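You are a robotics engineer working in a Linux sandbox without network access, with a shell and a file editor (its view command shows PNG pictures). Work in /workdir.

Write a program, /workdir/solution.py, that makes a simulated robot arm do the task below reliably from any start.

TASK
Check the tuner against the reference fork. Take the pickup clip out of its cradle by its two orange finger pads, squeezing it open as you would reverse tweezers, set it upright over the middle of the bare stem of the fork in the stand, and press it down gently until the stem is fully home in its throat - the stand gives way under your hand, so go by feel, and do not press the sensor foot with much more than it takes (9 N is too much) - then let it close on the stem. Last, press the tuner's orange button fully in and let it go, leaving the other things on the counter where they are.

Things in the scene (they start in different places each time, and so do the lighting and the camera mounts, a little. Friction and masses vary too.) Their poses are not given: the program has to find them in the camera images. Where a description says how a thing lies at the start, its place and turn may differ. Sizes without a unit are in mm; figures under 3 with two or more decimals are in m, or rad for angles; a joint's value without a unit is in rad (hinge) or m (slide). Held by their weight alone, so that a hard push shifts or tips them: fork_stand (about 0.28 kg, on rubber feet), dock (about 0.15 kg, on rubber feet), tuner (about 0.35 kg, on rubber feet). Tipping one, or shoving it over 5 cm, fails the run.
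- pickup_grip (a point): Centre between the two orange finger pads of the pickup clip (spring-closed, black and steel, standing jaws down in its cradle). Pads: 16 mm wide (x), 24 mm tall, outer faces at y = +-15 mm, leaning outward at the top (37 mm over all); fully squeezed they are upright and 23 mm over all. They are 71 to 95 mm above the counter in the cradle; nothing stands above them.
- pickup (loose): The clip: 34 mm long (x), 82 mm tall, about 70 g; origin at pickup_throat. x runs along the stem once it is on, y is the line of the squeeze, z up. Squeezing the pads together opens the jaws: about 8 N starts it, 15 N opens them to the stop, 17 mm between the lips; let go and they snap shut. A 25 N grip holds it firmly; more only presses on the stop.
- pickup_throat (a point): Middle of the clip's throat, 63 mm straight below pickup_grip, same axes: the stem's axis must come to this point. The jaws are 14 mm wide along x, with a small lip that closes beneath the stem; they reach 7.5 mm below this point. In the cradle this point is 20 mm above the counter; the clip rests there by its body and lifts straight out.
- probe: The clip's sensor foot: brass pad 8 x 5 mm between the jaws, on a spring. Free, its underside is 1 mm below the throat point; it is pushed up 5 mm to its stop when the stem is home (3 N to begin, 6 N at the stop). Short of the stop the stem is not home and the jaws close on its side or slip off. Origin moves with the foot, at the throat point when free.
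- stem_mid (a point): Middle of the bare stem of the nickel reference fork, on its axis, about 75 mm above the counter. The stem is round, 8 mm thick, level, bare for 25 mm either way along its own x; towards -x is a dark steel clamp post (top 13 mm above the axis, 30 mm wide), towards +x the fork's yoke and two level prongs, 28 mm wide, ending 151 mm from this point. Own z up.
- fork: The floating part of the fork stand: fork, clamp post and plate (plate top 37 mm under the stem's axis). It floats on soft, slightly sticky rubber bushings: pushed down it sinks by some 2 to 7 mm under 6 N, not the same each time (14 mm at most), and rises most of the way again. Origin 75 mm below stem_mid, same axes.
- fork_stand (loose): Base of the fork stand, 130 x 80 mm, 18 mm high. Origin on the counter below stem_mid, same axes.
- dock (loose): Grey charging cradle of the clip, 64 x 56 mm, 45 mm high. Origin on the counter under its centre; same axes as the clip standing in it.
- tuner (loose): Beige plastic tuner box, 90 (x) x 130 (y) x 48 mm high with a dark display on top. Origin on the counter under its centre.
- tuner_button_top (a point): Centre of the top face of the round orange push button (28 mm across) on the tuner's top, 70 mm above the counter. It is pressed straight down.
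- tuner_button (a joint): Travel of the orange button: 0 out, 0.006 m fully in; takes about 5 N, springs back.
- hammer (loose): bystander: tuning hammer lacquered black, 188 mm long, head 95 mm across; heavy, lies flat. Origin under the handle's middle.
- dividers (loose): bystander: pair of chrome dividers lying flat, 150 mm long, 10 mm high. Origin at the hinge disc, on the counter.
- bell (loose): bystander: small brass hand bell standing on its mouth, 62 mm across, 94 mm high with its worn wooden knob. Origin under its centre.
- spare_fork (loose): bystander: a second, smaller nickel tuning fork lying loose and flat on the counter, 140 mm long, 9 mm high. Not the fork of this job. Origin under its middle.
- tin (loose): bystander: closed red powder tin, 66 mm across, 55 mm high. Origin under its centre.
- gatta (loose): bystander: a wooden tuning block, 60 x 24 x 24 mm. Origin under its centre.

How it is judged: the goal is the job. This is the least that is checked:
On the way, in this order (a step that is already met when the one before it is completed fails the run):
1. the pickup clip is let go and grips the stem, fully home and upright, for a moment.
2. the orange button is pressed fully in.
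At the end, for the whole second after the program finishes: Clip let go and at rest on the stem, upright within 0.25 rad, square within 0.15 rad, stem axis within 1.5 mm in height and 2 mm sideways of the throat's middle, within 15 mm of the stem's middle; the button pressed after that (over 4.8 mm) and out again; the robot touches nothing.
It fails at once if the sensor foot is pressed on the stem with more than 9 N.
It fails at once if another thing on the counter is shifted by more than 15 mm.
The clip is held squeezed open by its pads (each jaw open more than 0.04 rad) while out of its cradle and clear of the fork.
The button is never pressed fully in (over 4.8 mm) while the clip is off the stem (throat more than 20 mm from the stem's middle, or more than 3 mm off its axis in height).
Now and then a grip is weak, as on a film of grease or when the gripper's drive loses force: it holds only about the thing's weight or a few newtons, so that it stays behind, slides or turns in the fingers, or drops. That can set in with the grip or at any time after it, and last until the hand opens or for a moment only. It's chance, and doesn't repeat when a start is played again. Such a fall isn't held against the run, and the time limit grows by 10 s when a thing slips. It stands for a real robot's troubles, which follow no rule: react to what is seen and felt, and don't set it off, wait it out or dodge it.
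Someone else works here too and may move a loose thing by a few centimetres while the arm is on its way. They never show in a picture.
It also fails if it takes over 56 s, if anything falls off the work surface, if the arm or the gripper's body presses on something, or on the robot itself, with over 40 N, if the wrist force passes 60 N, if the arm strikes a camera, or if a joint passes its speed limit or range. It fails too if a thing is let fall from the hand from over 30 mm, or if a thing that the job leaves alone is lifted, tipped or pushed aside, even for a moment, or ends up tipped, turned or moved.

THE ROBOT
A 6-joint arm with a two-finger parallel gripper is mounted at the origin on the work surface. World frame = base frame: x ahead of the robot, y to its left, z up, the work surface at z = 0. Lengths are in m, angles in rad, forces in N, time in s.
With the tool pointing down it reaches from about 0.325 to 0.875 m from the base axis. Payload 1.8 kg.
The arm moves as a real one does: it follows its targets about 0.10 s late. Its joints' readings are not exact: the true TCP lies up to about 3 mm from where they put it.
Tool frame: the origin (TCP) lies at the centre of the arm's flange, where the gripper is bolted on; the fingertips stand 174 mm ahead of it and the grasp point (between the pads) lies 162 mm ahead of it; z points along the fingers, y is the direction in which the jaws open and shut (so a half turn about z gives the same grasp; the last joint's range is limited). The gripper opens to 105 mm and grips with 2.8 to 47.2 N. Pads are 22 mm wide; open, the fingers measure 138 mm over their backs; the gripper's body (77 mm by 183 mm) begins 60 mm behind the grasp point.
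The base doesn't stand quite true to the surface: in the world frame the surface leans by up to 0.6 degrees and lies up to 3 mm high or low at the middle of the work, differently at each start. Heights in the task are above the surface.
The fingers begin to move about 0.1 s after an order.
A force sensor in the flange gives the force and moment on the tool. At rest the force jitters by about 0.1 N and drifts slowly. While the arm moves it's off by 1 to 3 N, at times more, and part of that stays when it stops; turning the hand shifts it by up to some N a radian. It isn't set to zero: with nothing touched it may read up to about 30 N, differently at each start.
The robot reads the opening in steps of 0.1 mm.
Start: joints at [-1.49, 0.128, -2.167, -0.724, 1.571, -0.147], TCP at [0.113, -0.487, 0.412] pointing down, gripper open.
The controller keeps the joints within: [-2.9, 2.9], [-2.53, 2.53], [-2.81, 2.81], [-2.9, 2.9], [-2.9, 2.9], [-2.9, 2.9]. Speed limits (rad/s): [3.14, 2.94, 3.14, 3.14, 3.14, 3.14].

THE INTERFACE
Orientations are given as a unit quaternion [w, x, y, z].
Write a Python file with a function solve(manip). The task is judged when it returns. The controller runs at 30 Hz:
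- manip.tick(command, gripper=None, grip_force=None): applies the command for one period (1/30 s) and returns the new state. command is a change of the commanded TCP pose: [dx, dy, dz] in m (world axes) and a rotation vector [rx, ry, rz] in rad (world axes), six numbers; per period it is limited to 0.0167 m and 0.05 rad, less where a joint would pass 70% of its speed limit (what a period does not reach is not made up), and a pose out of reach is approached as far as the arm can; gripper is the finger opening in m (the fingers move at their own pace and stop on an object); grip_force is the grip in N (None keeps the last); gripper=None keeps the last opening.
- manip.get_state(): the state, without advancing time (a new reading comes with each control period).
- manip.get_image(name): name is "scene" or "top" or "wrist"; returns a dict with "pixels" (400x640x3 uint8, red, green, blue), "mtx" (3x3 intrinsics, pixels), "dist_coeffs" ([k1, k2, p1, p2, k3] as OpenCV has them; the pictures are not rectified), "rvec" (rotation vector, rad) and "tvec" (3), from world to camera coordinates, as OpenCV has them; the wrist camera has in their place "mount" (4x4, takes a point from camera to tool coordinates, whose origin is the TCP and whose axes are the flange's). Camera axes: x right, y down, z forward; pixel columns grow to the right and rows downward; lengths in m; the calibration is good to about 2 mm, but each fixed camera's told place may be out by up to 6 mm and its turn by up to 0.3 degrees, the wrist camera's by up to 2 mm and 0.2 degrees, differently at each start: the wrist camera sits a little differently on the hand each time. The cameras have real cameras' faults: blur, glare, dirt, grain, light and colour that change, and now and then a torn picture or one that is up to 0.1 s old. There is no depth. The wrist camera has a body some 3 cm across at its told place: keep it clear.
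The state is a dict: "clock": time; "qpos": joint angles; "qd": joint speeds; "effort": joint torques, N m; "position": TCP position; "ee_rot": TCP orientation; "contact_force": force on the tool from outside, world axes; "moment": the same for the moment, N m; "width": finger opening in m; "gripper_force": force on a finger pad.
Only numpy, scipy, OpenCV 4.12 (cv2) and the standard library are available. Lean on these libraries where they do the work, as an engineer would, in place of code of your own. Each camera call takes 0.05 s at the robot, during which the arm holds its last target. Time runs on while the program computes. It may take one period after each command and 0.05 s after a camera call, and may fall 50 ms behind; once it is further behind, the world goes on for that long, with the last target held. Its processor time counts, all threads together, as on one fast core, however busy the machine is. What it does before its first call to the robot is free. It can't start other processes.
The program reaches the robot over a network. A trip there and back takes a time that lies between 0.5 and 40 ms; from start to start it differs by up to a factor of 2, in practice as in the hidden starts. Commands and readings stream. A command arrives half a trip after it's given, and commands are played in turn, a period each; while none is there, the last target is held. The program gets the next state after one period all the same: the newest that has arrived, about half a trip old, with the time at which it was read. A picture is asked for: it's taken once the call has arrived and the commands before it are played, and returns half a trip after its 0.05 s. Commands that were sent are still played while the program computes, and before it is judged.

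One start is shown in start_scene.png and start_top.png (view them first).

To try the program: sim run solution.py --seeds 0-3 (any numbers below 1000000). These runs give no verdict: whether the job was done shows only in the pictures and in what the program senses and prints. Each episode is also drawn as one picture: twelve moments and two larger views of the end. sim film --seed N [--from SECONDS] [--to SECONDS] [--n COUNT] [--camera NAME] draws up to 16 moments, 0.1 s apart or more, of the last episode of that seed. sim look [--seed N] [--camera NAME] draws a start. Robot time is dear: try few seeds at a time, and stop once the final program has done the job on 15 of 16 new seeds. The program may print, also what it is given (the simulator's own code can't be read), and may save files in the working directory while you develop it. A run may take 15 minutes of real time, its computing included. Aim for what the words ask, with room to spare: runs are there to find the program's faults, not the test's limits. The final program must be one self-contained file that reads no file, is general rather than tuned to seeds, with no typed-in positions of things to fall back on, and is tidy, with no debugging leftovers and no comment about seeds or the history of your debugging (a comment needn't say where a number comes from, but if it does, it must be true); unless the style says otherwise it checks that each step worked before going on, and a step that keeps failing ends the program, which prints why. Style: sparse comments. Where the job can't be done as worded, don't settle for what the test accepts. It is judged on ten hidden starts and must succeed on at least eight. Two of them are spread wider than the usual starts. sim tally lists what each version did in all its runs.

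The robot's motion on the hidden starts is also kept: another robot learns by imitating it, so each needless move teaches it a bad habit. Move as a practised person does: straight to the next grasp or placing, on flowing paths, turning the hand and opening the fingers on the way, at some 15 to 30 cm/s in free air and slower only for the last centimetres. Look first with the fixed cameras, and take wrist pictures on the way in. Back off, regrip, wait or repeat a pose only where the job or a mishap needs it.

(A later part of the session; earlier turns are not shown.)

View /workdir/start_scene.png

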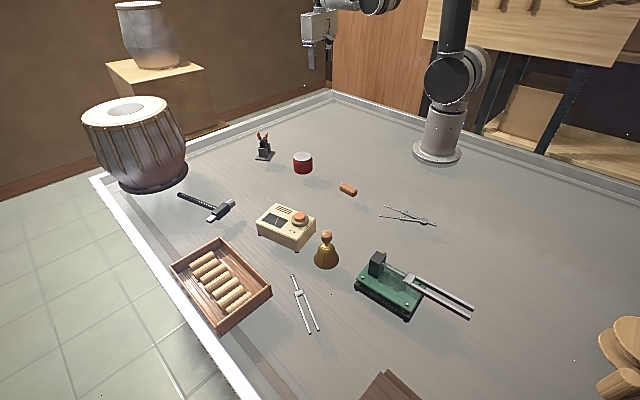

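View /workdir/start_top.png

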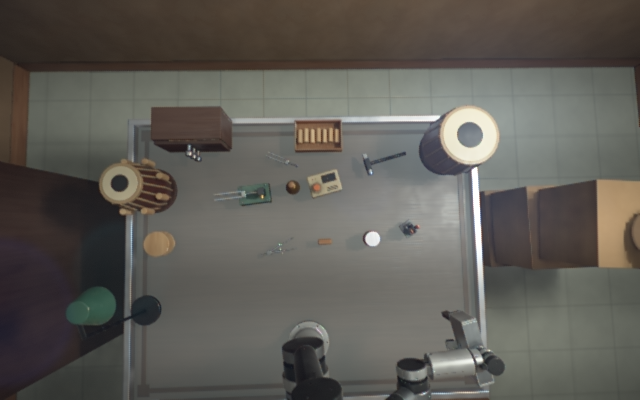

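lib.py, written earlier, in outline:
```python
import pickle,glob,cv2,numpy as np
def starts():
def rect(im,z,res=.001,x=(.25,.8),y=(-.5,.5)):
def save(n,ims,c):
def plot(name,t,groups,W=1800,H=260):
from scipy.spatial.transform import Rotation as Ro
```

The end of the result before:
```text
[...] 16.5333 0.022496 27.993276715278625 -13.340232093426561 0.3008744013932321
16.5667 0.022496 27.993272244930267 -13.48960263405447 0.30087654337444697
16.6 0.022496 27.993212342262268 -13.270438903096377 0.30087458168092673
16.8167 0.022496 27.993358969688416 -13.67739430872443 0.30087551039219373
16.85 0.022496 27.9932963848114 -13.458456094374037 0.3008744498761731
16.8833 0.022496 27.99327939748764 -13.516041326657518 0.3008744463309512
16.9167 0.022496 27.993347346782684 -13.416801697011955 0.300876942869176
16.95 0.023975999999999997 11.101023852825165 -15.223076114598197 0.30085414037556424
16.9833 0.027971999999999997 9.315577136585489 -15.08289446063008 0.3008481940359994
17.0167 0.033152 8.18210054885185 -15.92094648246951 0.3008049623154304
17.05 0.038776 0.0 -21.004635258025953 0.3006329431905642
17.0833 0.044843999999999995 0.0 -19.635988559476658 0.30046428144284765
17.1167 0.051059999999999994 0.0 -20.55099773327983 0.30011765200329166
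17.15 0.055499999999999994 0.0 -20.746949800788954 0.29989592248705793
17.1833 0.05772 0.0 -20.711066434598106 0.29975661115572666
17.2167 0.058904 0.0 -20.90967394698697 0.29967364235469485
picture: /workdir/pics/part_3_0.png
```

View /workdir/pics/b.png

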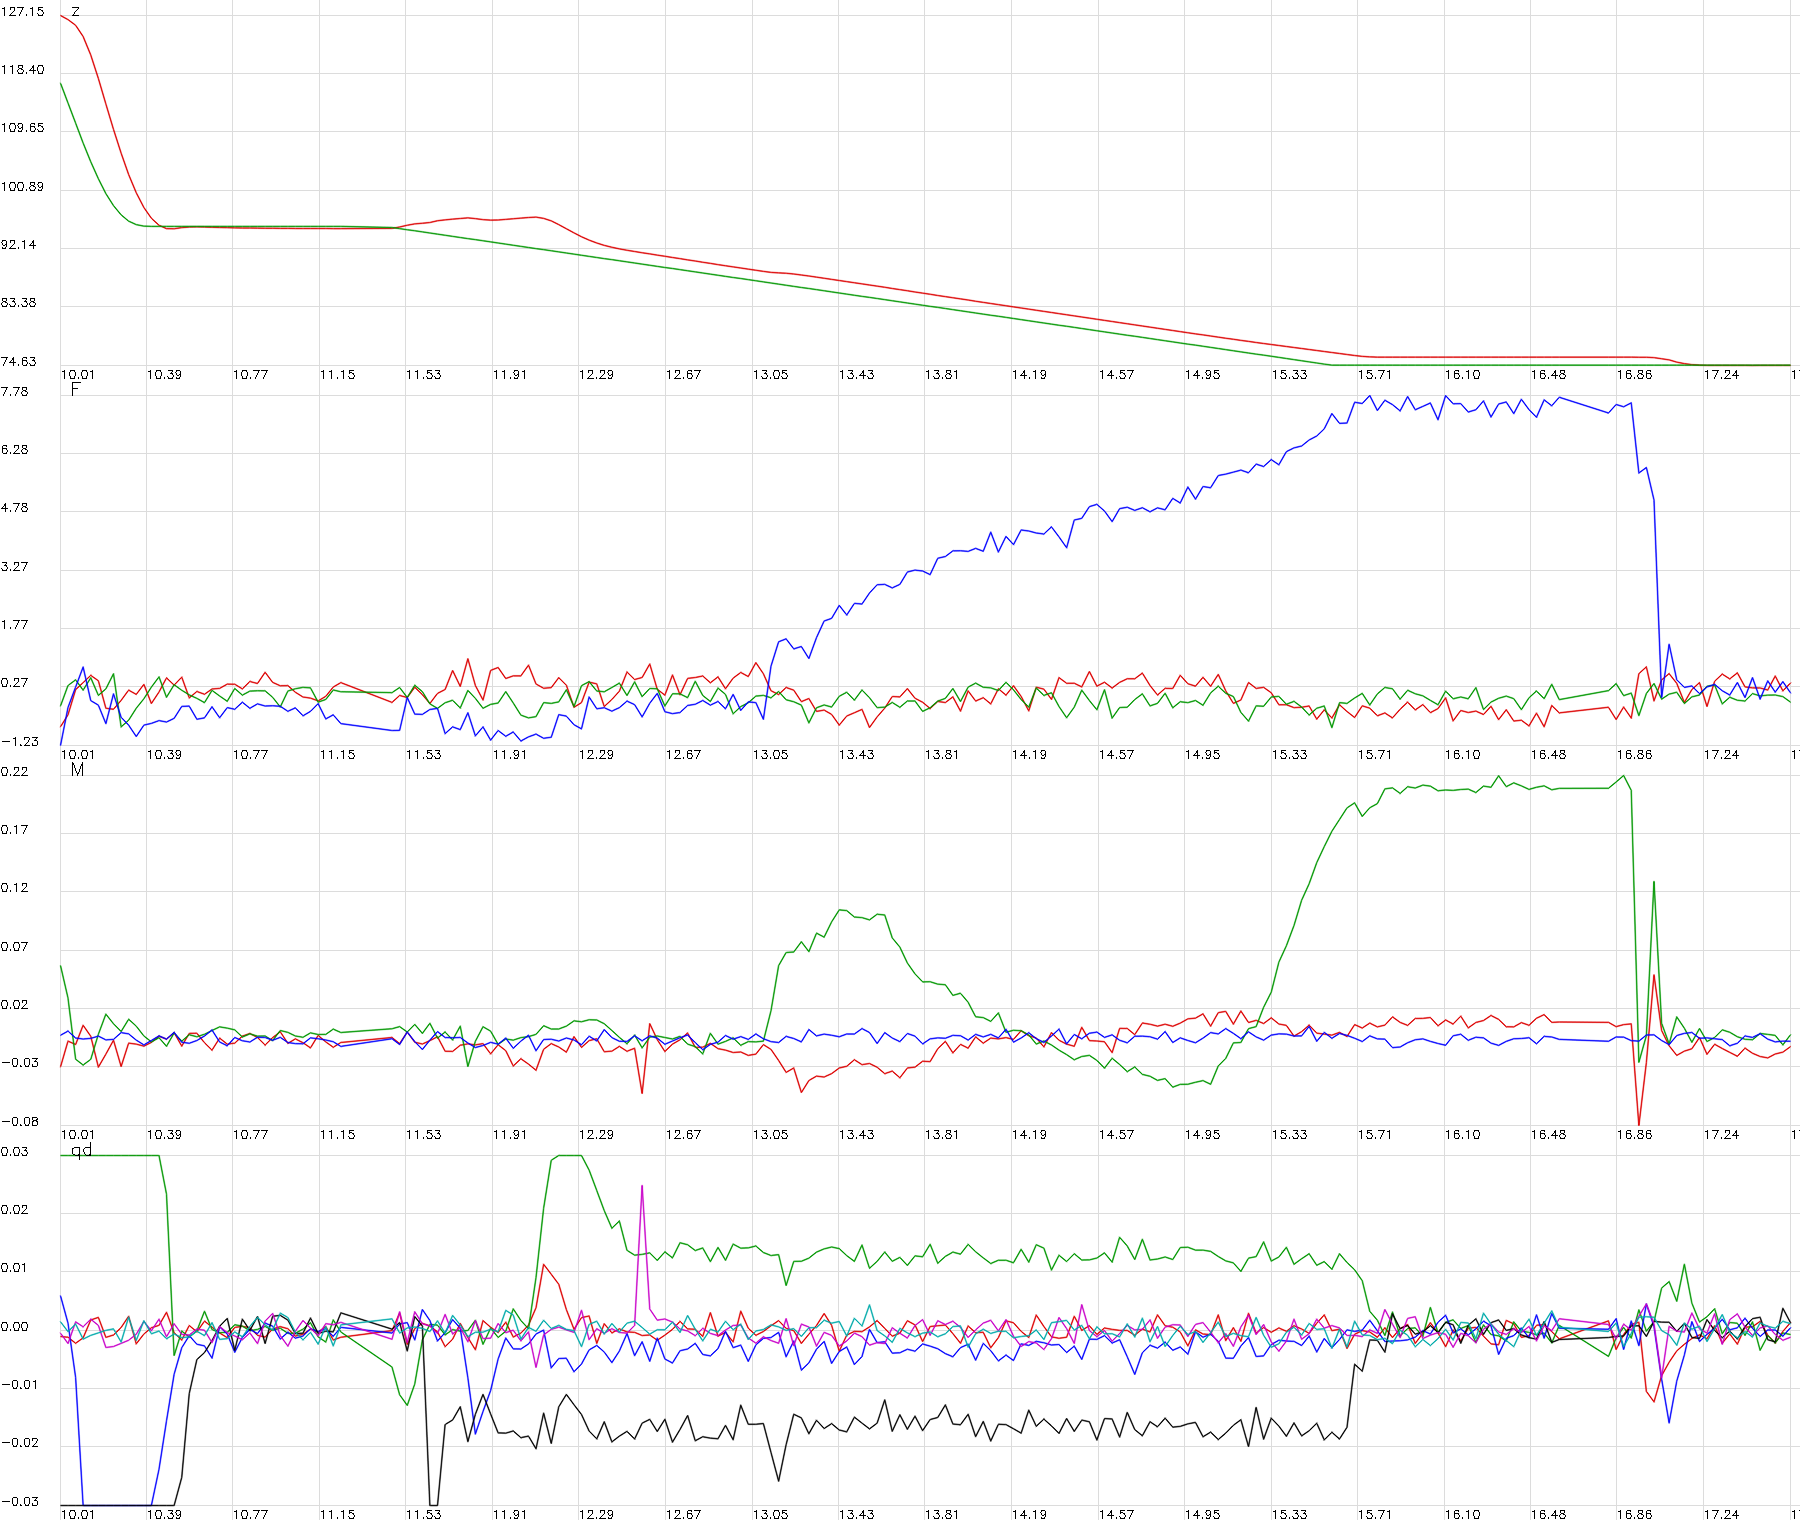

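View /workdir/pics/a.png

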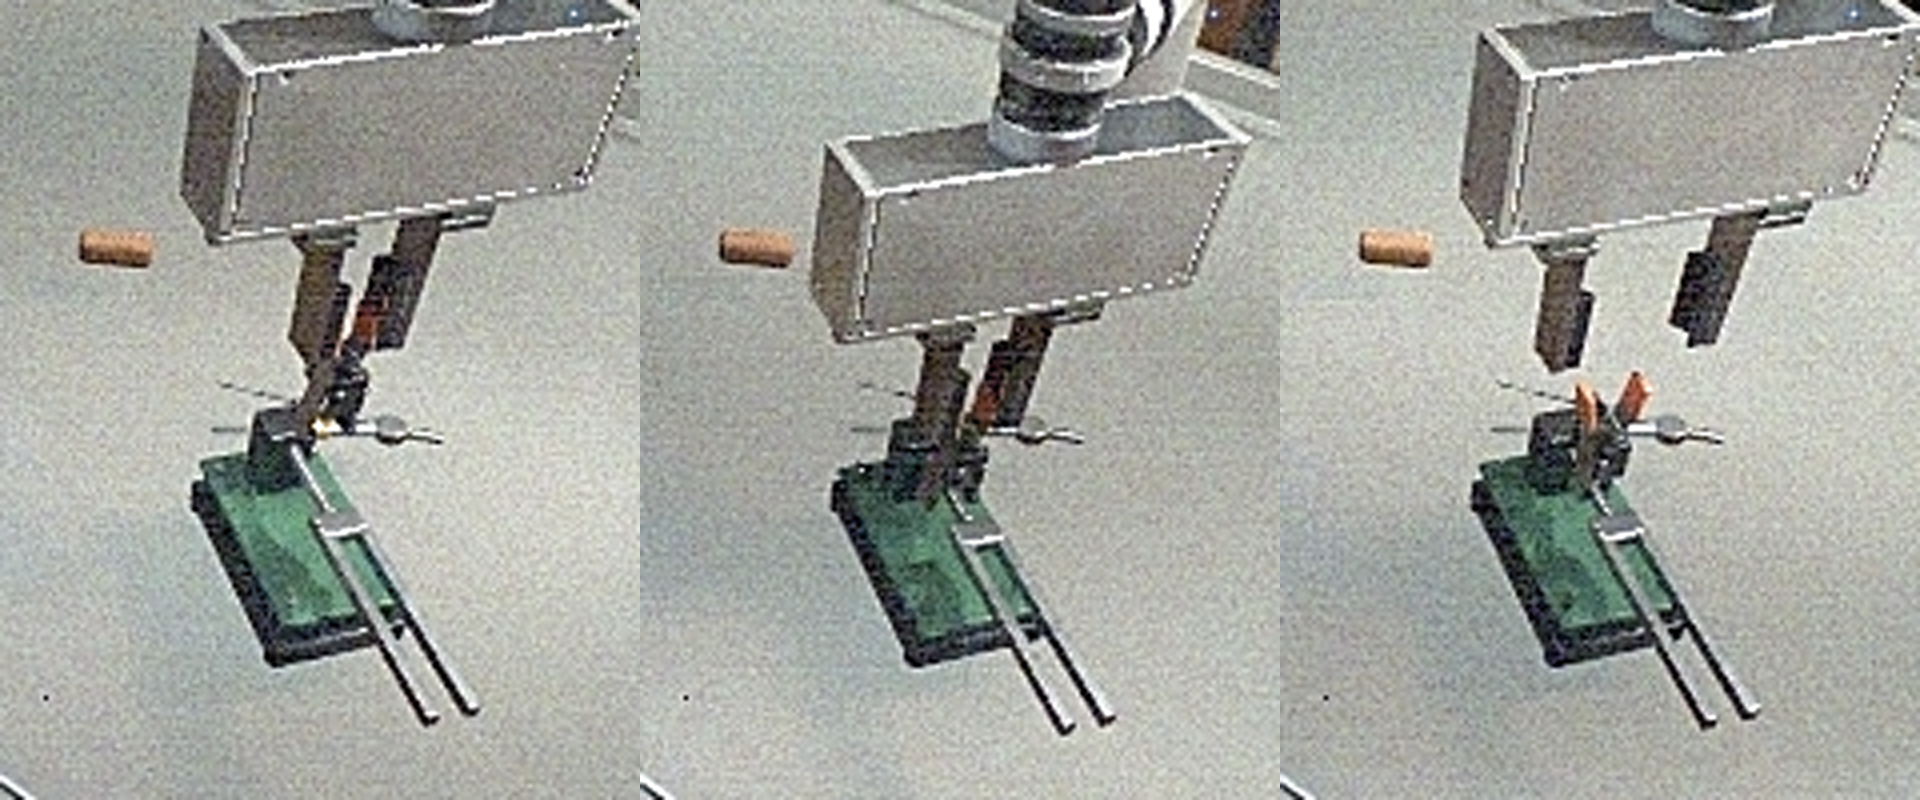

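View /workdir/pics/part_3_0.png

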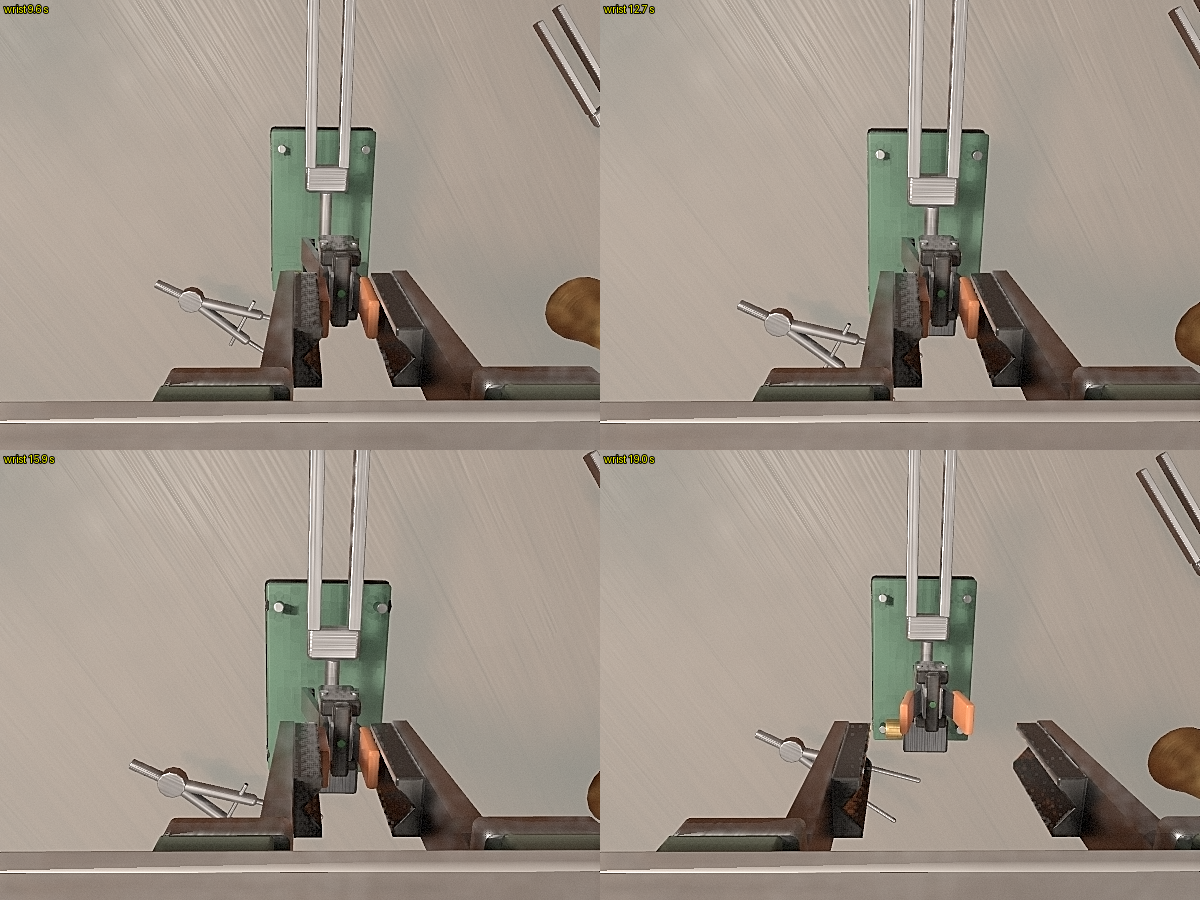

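```bash
cd /workdir; python3 -c "
from lib import *
D=starts()
save('a',[d['wrist']['pixels'][180:400] for d in D],3)
print([np.round(d['wrist']['mount'][:3,3]*1e3,1) for d in D], [d['s']['width'] for d in D])
M=D[0]['wrist']['mount']
np.set_printoptions(precision=1,suppress=True)
def bp(u,v,ax,val):
    d=M[:3,:3]@np.array([(u-299.5)/405,(v-224.5)/405,1]); c=M[:3,3]*1e3; return c+d*(val-c[ax])/d[ax]
for u,v in ((215,273),(193,272),(178,272),(472,273),(493,273),(510,272)): print(u,v,bp(u,v,2,174),bp(u,v,0,11))
for u,v in ((186,329),(159,329),(534,329),(561,329)): print(u,v,bp(u,v,0,11))
for u,v in ((191,387),(162,387),(528,387),(553,387),(218,311),(467,311)): print(u,v,bp(u,v,0,-11))
a=cv2.imread('pics/part_3_0.png')
cv2.imwrite('pics/b.png',np.hstack([cv2.resize(a[y:y+210,x:x+210],None,fx=4.5,fy=4.5,interpolation=cv2.INTER_CUBIC) for x,y in ((255,640),(815,640))]))
"
```

View /workdir/pics/a.png

View /workdir/pics/b.png

```text
[array([ 71.7, -17.5,  19.8]), array([ 71.7, -17.5,  19.8]), array([ 71.7, -17.5,  19.8]), array([ 71.7, -17.5,  19.8]), array([ 71.7, -17.5,  19.8]), array([ 71.7, -17.5,  19.8]), array([ 71.7, -17.5,  19.8]), array([ 71.7, -17.5,  19.8]), array([ 71.7, -17.5,  19.8]), array([ 71.7, -17.5,  19.8]), array([ 71.7, -17.5,  19.8]), array([ 71.7, -17.5,  19.8]), array([ 71.7, -17.5,  19.8]), array([ 71.7, -17.5,  19.8])] [0.105376, 0.105376, 0.105376, 0.105376, 0.105376, 0.105376, 0.105376, 0.105376, 0.105376, 0.105376, 0.105376, 0.105376, 0.105376, 0.105376]
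215 273 [ 10.  -51.8 174. ] [ 11.  -51.3 171.6]
193 272 [ 10.5 -60.7 174. ] [ 11.  -60.3 172.7]
178 272 [ 10.5 -66.8 174. ] [ 11.  -66.4 172.6]
472 273 [ 10.1  52.9 174. ] [ 11.   51.9 171.8]
493 273 [ 10.1  61.4 174. ] [ 11.   60.3 171.8]
510 272 [ 10.6  68.3 174. ] [ 11.   67.7 172.9]
186 329 [ 11.  -50.9 127.4]
159 329 [ 11.  -58.9 127.4]
534 329 [ 11.   52.  127.5]
561 329 [ 11.   59.9 127.5]
191 387 [-11.  -51.7 130.2]
162 387 [-11.  -60.9 130.2]
528 387 [-11.   54.9 130.3]
553 387 [-11.   62.9 130.3]
218 311 [-11.  -53.2 181.9]
467 311 [-11.   56.3 182.1]
```

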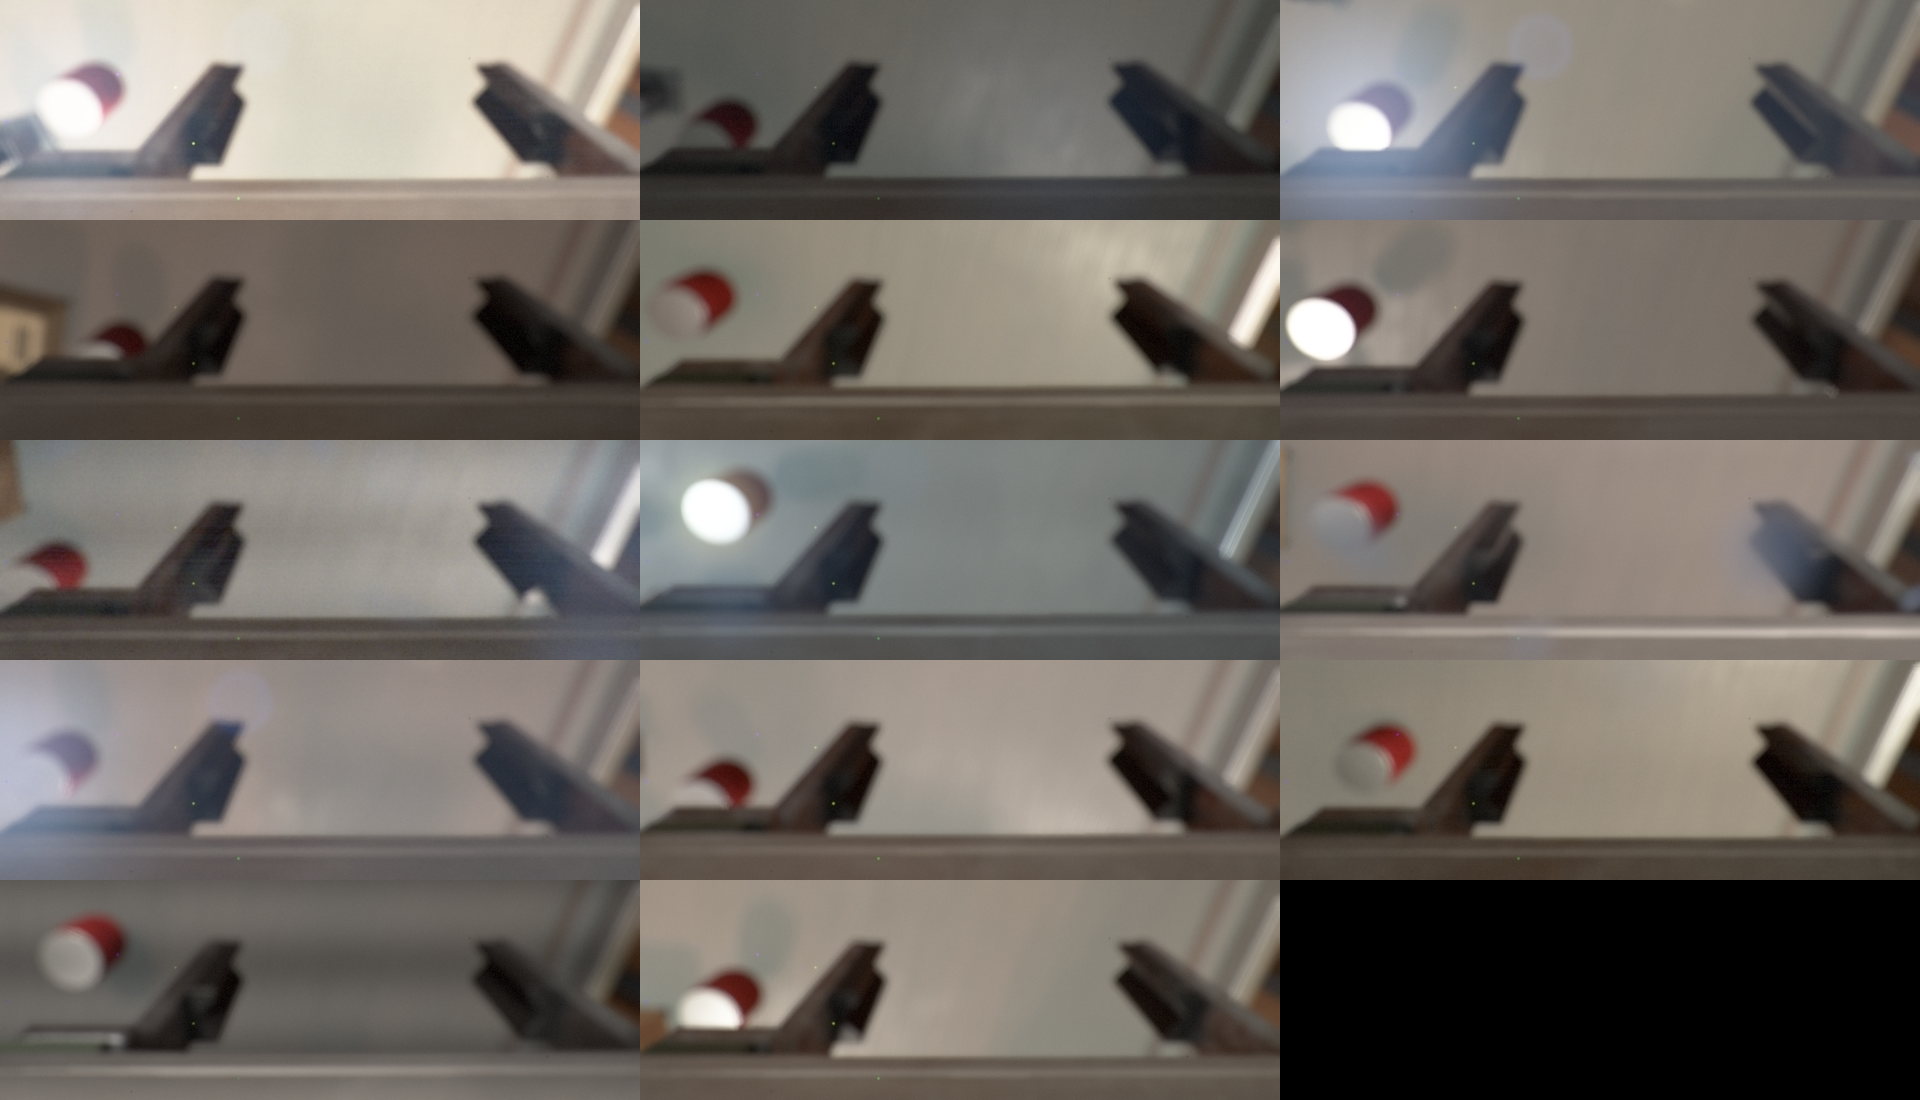

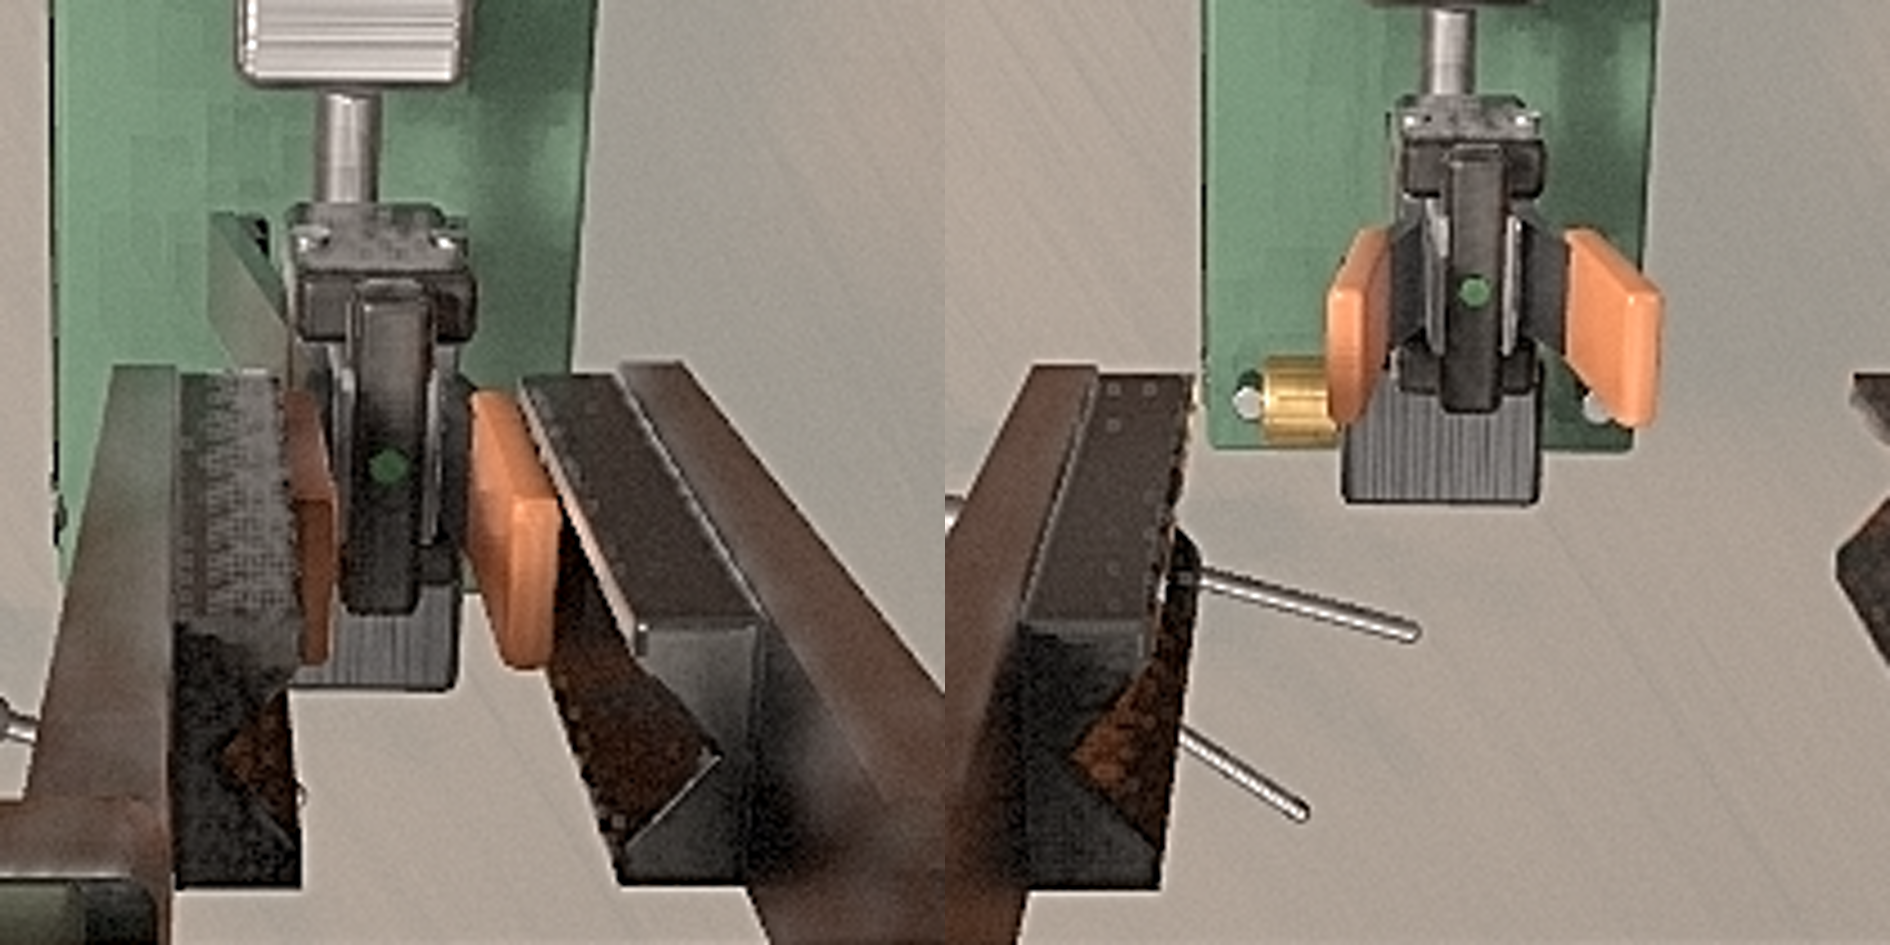

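```bash
cd /workdir; cat > vis.py <<'E'
"""Take the pickup clip from its cradle, seat it on the fork's stem, press the tuner's button."""
import cv2
import numpy as np
from scipy.spatial.transform import Rotation

MM = 1e-3
UP = np.array([0.0, 0.0, 1.0])

# ---------------------------------------------------------------- shapes (mm)

COLOURS = {
    "counter": (135, 135, 133), "black": (48, 46, 48), "steel": (72, 70, 70),
    "grey": (108, 110, 113), "tower": (108, 110, 113), "orange": (225, 125, 65),
    "orange2": (225, 125, 65), "green": (52, 108, 76), "nickel": (165, 165, 165),
    "stem": (165, 165, 165), "brass": (185, 140, 60), "beige": (205, 188, 148),
    "collar": (165, 148, 118), "post": (55, 55, 58), "rubber": (35, 35, 35),
    "finger": (60, 50, 46),
}
SIDE_SHADE = 0.72


def frame(position=(0, 0, 0), yaw=0.0, pitch=0.0, roll=0.0):
    T = np.eye(4)
    T[:3, :3] = Rotation.from_euler("ZYX", [yaw, pitch, roll]).as_matrix()
    T[:3, 3] = position
    return T


def apply(T, points):
    return points @ T[:3, :3].T + T[:3, 3]


def prism(outline, z, material, layer):
    corners = [(x, y, h) for h in z[::-1] for x, y in outline]
    return np.array(corners, float) * MM, material, layer


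def box(x, y, z, material, layer):
    return prism([(x[0], y[0]), (x[1], y[0]), (x[1], y[1]), (x[0], y[1])], z, material, layer)


def disc(x, y, radius, z, material, layer):
    a = np.arange(14) * np.pi / 7
    return prism(list(zip(x + radius * np.cos(a), y + radius * np.sin(a))), z, material, layer)


def placed(T, parts):
    return [(apply(T, corners), material, layer) for corners, material, layer in parts]


def clip_parts(lean):
    """The clip about its throat, with its pads leaning out by `lean`."""
    parts = [box((-17, 17), (-3.5, 3.5), (44, 54), "black", 23)]
    for s, orange in ((1, "orange"), (-1, "orange2")):
        hinge = np.array([0, 7.5 * s, 37]) * MM
        lever = frame(hinge, roll=-s * lean) @ frame(-hinge)
        parts.append(box((9.5 * s, 17 * s), (-10, 10), (20, 43), "black", 22))
        parts += placed(lever, [box((-7, 7), (9 * s, 13.5 * s), (-7.5, 12), "steel", 20),
                                box((-7, 7), (7 * s, 11 * s), (12, 37), "steel", 21),
                                box((-7, 7), (6.5 * s, 9.5 * s), (37, 52), "steel", 22),
                                box((-8, 8), (8 * s, 11.5 * s), (51, 75), orange, 23)])
    return parts


def finger_parts(width):
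    """The fingers in the tool frame."""
    parts = []
    for s in (1, -1):
        def outline(*points):
            return [(x, s * (width / MM / 2 + y)) for x, y in points]
        parts += [prism(outline((e * 11, 0), (e * 9, 0), (0, 6.5), (0, 8.5), (e * 11, 8.5)),
                        (174, 129), "rubber", 30) for e in (1, -1)]
        parts.append(prism(outline((11.5, 8.5), (11.5, 15.5), (-11.5, 15.5), (-11.5, 8.5)),
                           (174, 105), "finger", 30))
    return parts


CLIP_SHUT, CLIP_ON_STEM, CLIP_OPEN = clip_parts(0.185), clip_parts(0.163), clip_parts(0.0)
CRADLE = [box((-32, 32), (-28, 28), (2, 8), "grey", 0),
          box((9, 21), (-14.5, 14.5), (8, 44), "tower", 1),
          box((-21, -9), (-14.5, 14.5), (8, 44), "tower", 1)]
DOCK = CRADLE + placed(frame(20 * MM * UP), [p for p in CLIP_SHUT if p[2] > 20])
STAND = [box((-65, 65), (-40, 40), (3, 18), "rubber", 0),
         box((-61.5, 61.5), (-38, 38), (33, 38), "green", 1),
         *[disc(x, y, 3, (38, 44), "stem", 2) for x in (-50, 50) for y in (-30, 30)],
         box((-42, -30), (15, 28), (70, 82), "brass", 3),
         box((-48, -25), (-15, 15), (38, 88), "post", 3),
         box((-25, 25), (-4, 4), (74, 76), "stem", 4),
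         box((25, 41), (-14, 14), (70, 80), "nickel", 5),
         box((41, 151), (7, 14), (71, 79), "nickel", 5),
         box((41, 151), (-14, -7), (71, 79), "nickel", 5)]
# The tuner's origin here is under its button.
TUNER = [box((-31, 57), (-97, 31), (4, 47), "beige", 0),
         box((10, 44), (-90, -30), (47, 48), "black", 1),
         *[box((x, x + 2.5), (-87, -41), (47, 48), "black", 1) for x in (-24, -18, -12)],
         disc(0, 0, 22, (48, 60), "collar", 2),
         disc(0, 0, 14, (60, 70), "orange", 3)]


# ---------------------------------------------------------------- vision

class View:
    """A picture, the pose of its camera, and the shapes known to block its sight."""

    def __init__(self, image, to_camera, blur, blockers=()):
        self.pixels = cv2.medianBlur(image["pixels"], 3).astype(np.float32)
        self.mtx, self.dist = image["mtx"], image["dist_coeffs"]
        self.to_camera, self.blur = to_camera, blur
        self.eye = np.linalg.inv(to_camera)[:3, 3]
        self.clear = np.ones(self.pixels.shape[:2], np.uint8)
        for corners, _, _ in blockers:
            cv2.fillConvexPoly(self.clear, cv2.convexHull(self.project(corners).astype(np.int32)), 0)
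        self.clear = cv2.erode(self.clear, np.ones((9, 9), np.uint8))
        self.feature_cache = {}

    def project(self, points):
        p = apply(self.to_camera, points)
        xy = p[..., :2] / np.maximum(p[..., 2:], 0.02)
        r2 = np.minimum((xy ** 2).sum(-1, keepdims=True), 2.0)
        xy = xy * (1 + r2 * (self.dist[0] + r2 * (self.dist[1] + r2 * self.dist[4])))
        return xy * np.diag(self.mtx)[:2] + self.mtx[:2, 2]

    def window(self, parts, margin, step):
        """(left, top, columns, rows) round the parts, in cells of `step` pixels."""
        uv = self.project(np.vstack([p[0] for p in parts])) / step
        size = np.array(self.clear.shape[::-1]) // step
        low = np.clip(np.floor(uv.min(0) - margin), 0, size - 8).astype(int)
        high = np.clip(np.ceil(uv.max(0) + margin), low + 8, size).astype(int)
        return (*low, *(high - low))

    def crop(self, picture, window, step):
        x, y, w, h = np.array(window) * step
        return cv2.resize(picture[y:y + h, x:x + w], window[2:], interpolation=cv2.INTER_AREA)

    def draw(self, parts, window, step, fine):
        """Label picture: 0 for the counter, 2i and 2i+1 for the tops and sides of material i."""
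        labels = np.zeros((window[3] * fine, window[2] * fine), np.uint8)
        uv = (self.project(np.vstack([p[0] for p in parts])) + 0.5) / step - window[:2]
        uv = np.rint((uv * fine - 0.5) * 16).astype(np.int32)
        faces = np.split(uv, np.cumsum([len(p[0]) for p in parts])[:-1])
        order = [(p[2], -np.sum((p[0][0] + p[0][-2] - 2 * self.eye) ** 2)) for p in parts]
        for i in sorted(range(len(parts)), key=order.__getitem__):
            label = LABELS[parts[i][1]]
            cv2.fillConvexPoly(labels, cv2.convexHull(faces[i]), label + 1, shift=4)
            cv2.fillConvexPoly(labels, faces[i][:len(faces[i]) // 2], label, shift=4)
        return labels

    def soften(self, picture, window, step):
        small = cv2.resize(picture, window[2:], interpolation=cv2.INTER_AREA).astype(np.float32)
        return cv2.GaussianBlur(small, (0, 0), self.blur / step)

    def paint(self, labels, palette, window, step):
        return self.soften(cv2.applyColorMap(labels, palette), window, step)

    def features(self, step):
        if step not in self.feature_cache:
            whole = (0, 0, self.clear.shape[1] // step, self.clear.shape[0] // step)
            self.feature_cache[step] = contrast(self.crop(self.pixels, whole, step),
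                                                self.crop(self.clear.astype(np.float32), whole, step))
        return self.feature_cache[step]


LABELS = {name: 2 * i for i, name in enumerate(COLOURS)}
PALETTE = np.zeros((256, 1, 3), np.uint8)
PALETTE[:2 * len(COLOURS), 0] = [np.multiply(c, k) for c in COLOURS.values() for k in (1, SIDE_SHADE)]
# Brightness, red-green, yellow-blue; the hues count for more, as shadows and glints spare them.
OPPONENT = np.array([[1 / 3, 1 / 3, 1 / 3], [2.0, -2.0, 0], [0.6, 0.6, -1.2]], np.float32)


def contrast(picture, clear, reach=5.0):
    """Brightness and hue against the surroundings, free of the exposure."""
    clear = np.dstack([clear] * 3)
    around = cv2.GaussianBlur(picture * clear, (0, 0), reach) / (cv2.GaussianBlur(clear, (0, 0), reach) + 1e-4)
    return cv2.transform((picture - around) * clear / (around + 25), OPPONENT)


def score_map(shape, views, pose, radius, yaws, pace):
    """How well the shape matches at each place round `pose`, and with which of the yaws."""
    ticks = np.linspace(-radius, radius, 2 * int(np.clip(radius / (3 * MM), 6, 110)) + 1)
    places = pose[:3] + np.stack([*np.meshgrid(ticks, ticks), np.zeros((len(ticks),) * 2)], -1)
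    centre = 50 * MM * UP
    scores = np.zeros((len(yaws), len(ticks), len(ticks)), np.float32)
    for view in views:
        depth = apply(view.to_camera, pose[:3] + centre)[2]
        step = int(np.clip(round(2.6 * MM * view.mtx[0, 0] / depth), 1, 5))
        shifts = (view.project(places + centre) - view.project(pose[:3] + centre)) / step
        low = np.floor(np.maximum(shifts.min((0, 1)), -400)).astype(int) - 1
        high = np.ceil(np.minimum(shifts.max((0, 1)), 400)).astype(int) + 1
        lookup = (shifts - low).astype(np.float32)
        for k, yaw in enumerate(yaws):
            parts = placed(frame(pose[:3], yaw), shape)
            window = view.window(parts, 4, step)
            drawn = view.paint(view.draw(parts, window, step, 2), PALETTE, window, step)
            template = contrast(drawn, np.ones(drawn.shape[:2], np.float32))
            shift = np.float32([[1, 0, -window[0] - low[0]], [0, 1, -window[1] - low[1]]])
            region = cv2.warpAffine(view.features(step), shift, tuple(window[2:] + high - low),
                                    flags=cv2.INTER_NEAREST)
            energy = cv2.boxFilter(cv2.transform(region ** 2, np.ones((1, 3))), -1, window[2:], anchor=(0, 0),
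                                   normalize=False)
            match = cv2.matchTemplate(region, template, cv2.TM_CCORR)
            own = np.sum(template ** 2)
            match /= np.sqrt((energy[:match.shape[0], :match.shape[1]] + 0.02 * own) * own) + 1e-9
            if len(views) > 1:
                match = (match + cv2.dilate(match, np.ones((3, 3), np.uint8))) / 2
            scores[k] += cv2.remap(match, lookup, None, cv2.INTER_LINEAR) / len(views)
            pace()
    return places, scores.max(0), np.asarray(yaws)[scores.argmax(0)]


def search(shape, views, pose, radius, turn, tries, pace, allowed=None):
    """Best (x, y, z, yaw) within `radius` and +-`turn` of `pose`, and its score."""
    yaws = pose[3] + np.linspace(-turn, turn, 2 * int(np.ceil(turn / 0.27)) + 1)
    places, scores, best_yaws = score_map(shape, views[:1], pose, radius, yaws, pace)
    if allowed is not None:
        scores[~allowed(places)] = -1
    found = []
    for _ in range(tries):
        peak = np.unravel_index(scores.argmax(), scores.shape)
        guess = np.r_[places[peak], best_yaws[peak]]
        scores[np.linalg.norm(places - guess[:3], axis=-1) < 30 * MM] = -1
        near = yaws if len(views) > 1 else guess[3] + np.linspace(-0.3, 0.3, 5)
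        spots, local, local_yaws = score_map(shape, views, guess, 18 * MM, near, pace)
        peak = np.unravel_index(local.argmax(), local.shape)
        found.append((np.r_[spots[peak], local_yaws[peak]], float(local[peak])))
    return max(found, key=lambda f: f[1])


def fit(build, start, spread, view, pace, focus=None, step=2, rounds=6):
    """Gauss-Newton fit of the drawing build(params) to the picture, with every face's colour free.

    `spread` is how far each parameter may plausibly be from `start`. Returns the parameters and
    the share of the picture's detail that the drawing explains.
    """
    start, spread = np.array(start, float), np.array(spread, float)
    params = start.copy()
    window = view.window(focus or build(params), 12 / step, step)
    clear = view.crop(view.clear.astype(np.float32), window, step)
    keep = clear.ravel() > 0.99
    if keep.sum() < 100:
        return params, 0.0
    support = cv2.GaussianBlur(clear, (0, 0), 6 / step)[..., None] + 1e-4

    def detail(maps):
        smooth = cv2.GaussianBlur(maps * clear[..., None], (0, 0), 6 / step) / support
        return (maps - smooth).reshape(keep.size, -1)[keep]

    def draw(p):
        return view.draw(build(p), window, step, 2 * step)

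    def corners(p):
        return view.project(np.vstack([part[0] for part in build(p)]))

    nudges = np.diag(0.1 * spread)
    nudges *= np.array([[1.0 / np.abs(corners(params + d) - corners(params)).max()] for d in nudges])
    seen = view.crop(view.pixels, window, step)
    target = detail(seen) @ OPPONENT.T
    weight = np.ones((len(target), 1), np.float32)
    for _ in range(rounds):
        labels = draw(params)
        present = np.flatnonzero(cv2.calcHist([labels], [0], None, [64], [0, 64]))
        basis = detail(np.dstack([view.soften(cv2.compare(labels, int(k), cv2.CMP_EQ), window, step)
                                  for k in present]) / 255)
        weighted = basis * weight
        solver = np.linalg.solve(weighted.T @ basis + 0.02 * np.eye(len(present)), weighted.T).astype(np.float32)
        colours = solver @ target
        residual = target - basis @ colours
        error = (residual ** 2).sum(1, keepdims=True)
        noise = np.mean(weight * error) + 1.0
        palette = np.zeros((256, 1, 3), np.uint8)
        gain = 127 / np.abs(colours).max()
        palette[present, 0] = colours * gain + 128
        pace()
        columns = []
        for d in nudges:
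            ahead, behind = (view.paint(draw(params + s * d), palette, window, step) for s in (1, -1))
            slope = detail(ahead - behind) / (2 * gain)
            columns.append(((slope - basis @ (solver @ slope)) * np.sqrt(weight)).ravel() / d.sum())
            pace()
        J = np.array(columns).T
        prior = 30 * noise / spread ** 2
        change = np.linalg.solve(J.T @ J + np.diag(prior),
                                 J.T @ (residual * np.sqrt(weight)).ravel() - prior * (params - start))
        size = np.abs(change / nudges.sum(1)).max()
        params += change * min(1.3, 4 / (size + 1e-9))
        weight = 1 / (1 + error / (12 * noise))
        if size < 0.15:
            break
    return params, float(1 - error.sum() / (target ** 2).sum())


def fixed_view(image, blur):
    T = np.eye(4)
    T[:3, :3], T[:3, 3] = cv2.Rodrigues(image["rvec"])[0], image["tvec"]
    return View(image, T, blur)


def on_counter(shape):
    return lambda p: placed(frame(p[:3], p[3]), shape)
E
cat >> lib.py <<'E'
def overlay(view,parts,scale=3,margin=14,size=None):
    w=view.window(parts,margin,1); x,y,a,b=w
    if size: scale=max(1,int(size/max(a,b)))
    im=cv2.resize(view.pixels[y:y+b,x:x+a],None,fx=scale,fy=scale,interpolation=cv2.INTER_CUBIC)
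    im=np.clip(im*min(2.5,230/np.percentile(im,98)),0,255).astype(np.uint8)
    L=view.draw(parts,w,1,scale); e=np.zeros(L.shape,bool); e[1:]|=L[1:]!=L[:-1]; e[:,1:]|=L[:,1:]!=L[:,:-1]
    im[e]=im[e]*.45+np.array([0,255,255])*.55
    if size:
        o=np.zeros((size,size,3),np.uint8); o[:im.shape[0],:im.shape[1]]=im[:size,:size]; im=o
    return im
def text(im,t):
    im=np.ascontiguousarray(im); cv2.putText(im,t,(3,14),0,.45,(255,255,0),1); return im
def tool(s):
    T=np.eye(4); T[:3,:3]=Rof(s); T[:3,3]=s['position']; return T
E
cat > t1.py <<'E'
from lib import *; from vis import *; import time
cv2.setNumThreads(1)
np.set_printoptions(precision=3,suppress=True)
ims=[]
for d in starts():
    V=[fixed_view(d['top'],.9),fixed_view(d['scene'],.7)]
    for sh,n,tr,tu in ((DOCK,'dock',6,np.pi/2),(STAND,'stand',2,np.pi),(TUNER,'tuner',2,np.pi)):
        t=time.process_time()
        p,s=search(sh,V,np.array([.53,0,0,0]),.55,tu,tr,lambda:0,lambda P:(P[...,0]>.2)&(P[...,0]<.82))
        print(n,p,round(s,2),round(time.process_time()-t,2),end=' | ')
        ims+=[text(overlay(v,on_counter(sh)(p),margin=6,size=160),'%.2f'%s) for v in V]
    print()
save('a',ims,12)
E
OMP_NUM_THREADS=1 python3 t1.py
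```

View /workdir/pics/a.png

```text
dock [ 0.44  -0.221  0.     0.524] 0.57 0.45 | stand [0.521 0.174 0.    1.047] 0.43 0.53 | tuner [ 0.651 -0.138  0.    -0.785] 0.64 0.5 | 
dock [ 0.456 -0.274  0.     0.   ] 0.65 0.39 | stand [0.504 0.069 0.    2.094] 0.56 0.49 | tuner [ 0.573 -0.168  0.     0.262] 0.64 0.48 | 
dock [ 0.427 -0.427  0.    -0.524] 0.72 0.39 | stand [0.529 0.205 0.    1.047] 0.44 0.51 | tuner [0.52  0.016 0.    0.262] 0.66 0.51 | 
dock [ 0.59  -0.169  0.    -0.262] 0.69 0.41 | stand [0.645 0.137 0.    1.309] 0.65 0.53 | tuner [ 0.43  -0.205  0.     0.   ] 0.57 0.5 | 
dock [ 0.567 -0.337  0.     0.   ] 0.69 0.39 | stand [0.497 0.082 0.    1.047] 0.52 0.49 | tuner [ 0.585 -0.045  0.    -0.262] 0.74 0.48 | 
dock [ 0.525 -0.361  0.    -0.524] 0.77 0.37 | stand [0.485 0.093 0.    1.571] 0.61 0.47 | tuner [ 0.535 -0.152  0.     0.262] 0.73 0.48 | 
dock [ 0.565 -0.244  0.    -0.262] 0.62 0.38 | stand [0.585 0.18  0.    1.571] 0.45 0.5 | tuner [ 0.47  -0.335  0.     0.262] 0.66 0.49 | 
dock [ 0.554 -0.244  0.     0.262] 0.73 0.4 | stand [0.607 0.053 0.    1.309] 0.61 0.56 | tuner [ 0.445 -0.084  0.    -0.524] 0.77 0.56 | 
dock [ 0.56  -0.191  0.    -0.262] 0.58 0.43 | stand [0.5   0.198 0.    1.833] 0.65 0.57 | tuner [ 0.5  -0.28  0.    0.  ] 0.48 0.49 | 
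dock [ 0.584 -0.154  0.     0.   ] 0.61 0.39 | stand [0.544 0.143 0.    1.833] 0.58 0.49 | tuner [ 0.557 -0.25   0.     0.   ] 0.59 0.47 | 
dock [ 0.5   -0.269  0.     0.   ] 0.73 0.36 | stand [0.69  0.158 0.    1.309] 0.46 0.49 | tuner [ 0.455 -0.055  0.     0.262] 0.67 0.45 | 
dock [ 0.429  0.015  0.    -0.262] 0.48 0.36 | stand [0.586 0.003 0.    1.047] 0.54 0.46 | tuner [ 0.633 -0.265  0.     0.   ] 0.67 0.47 | 
dock [ 0.615 -0.296  0.    -0.262] 0.68 0.36 | stand [0.653 0.115 0.    1.309] 0.47 0.49 | tuner [ 0.57  -0.06   0.     0.524] 0.67 0.47 | 
dock [ 0.666 -0.192  0.     0.   ] 0.67 0.37 | stand [0.644 0.075 0.    1.309] 0.54 0.49 | tuner [ 0.454 -0.125  0.     0.262] 0.58 0.48 |
```

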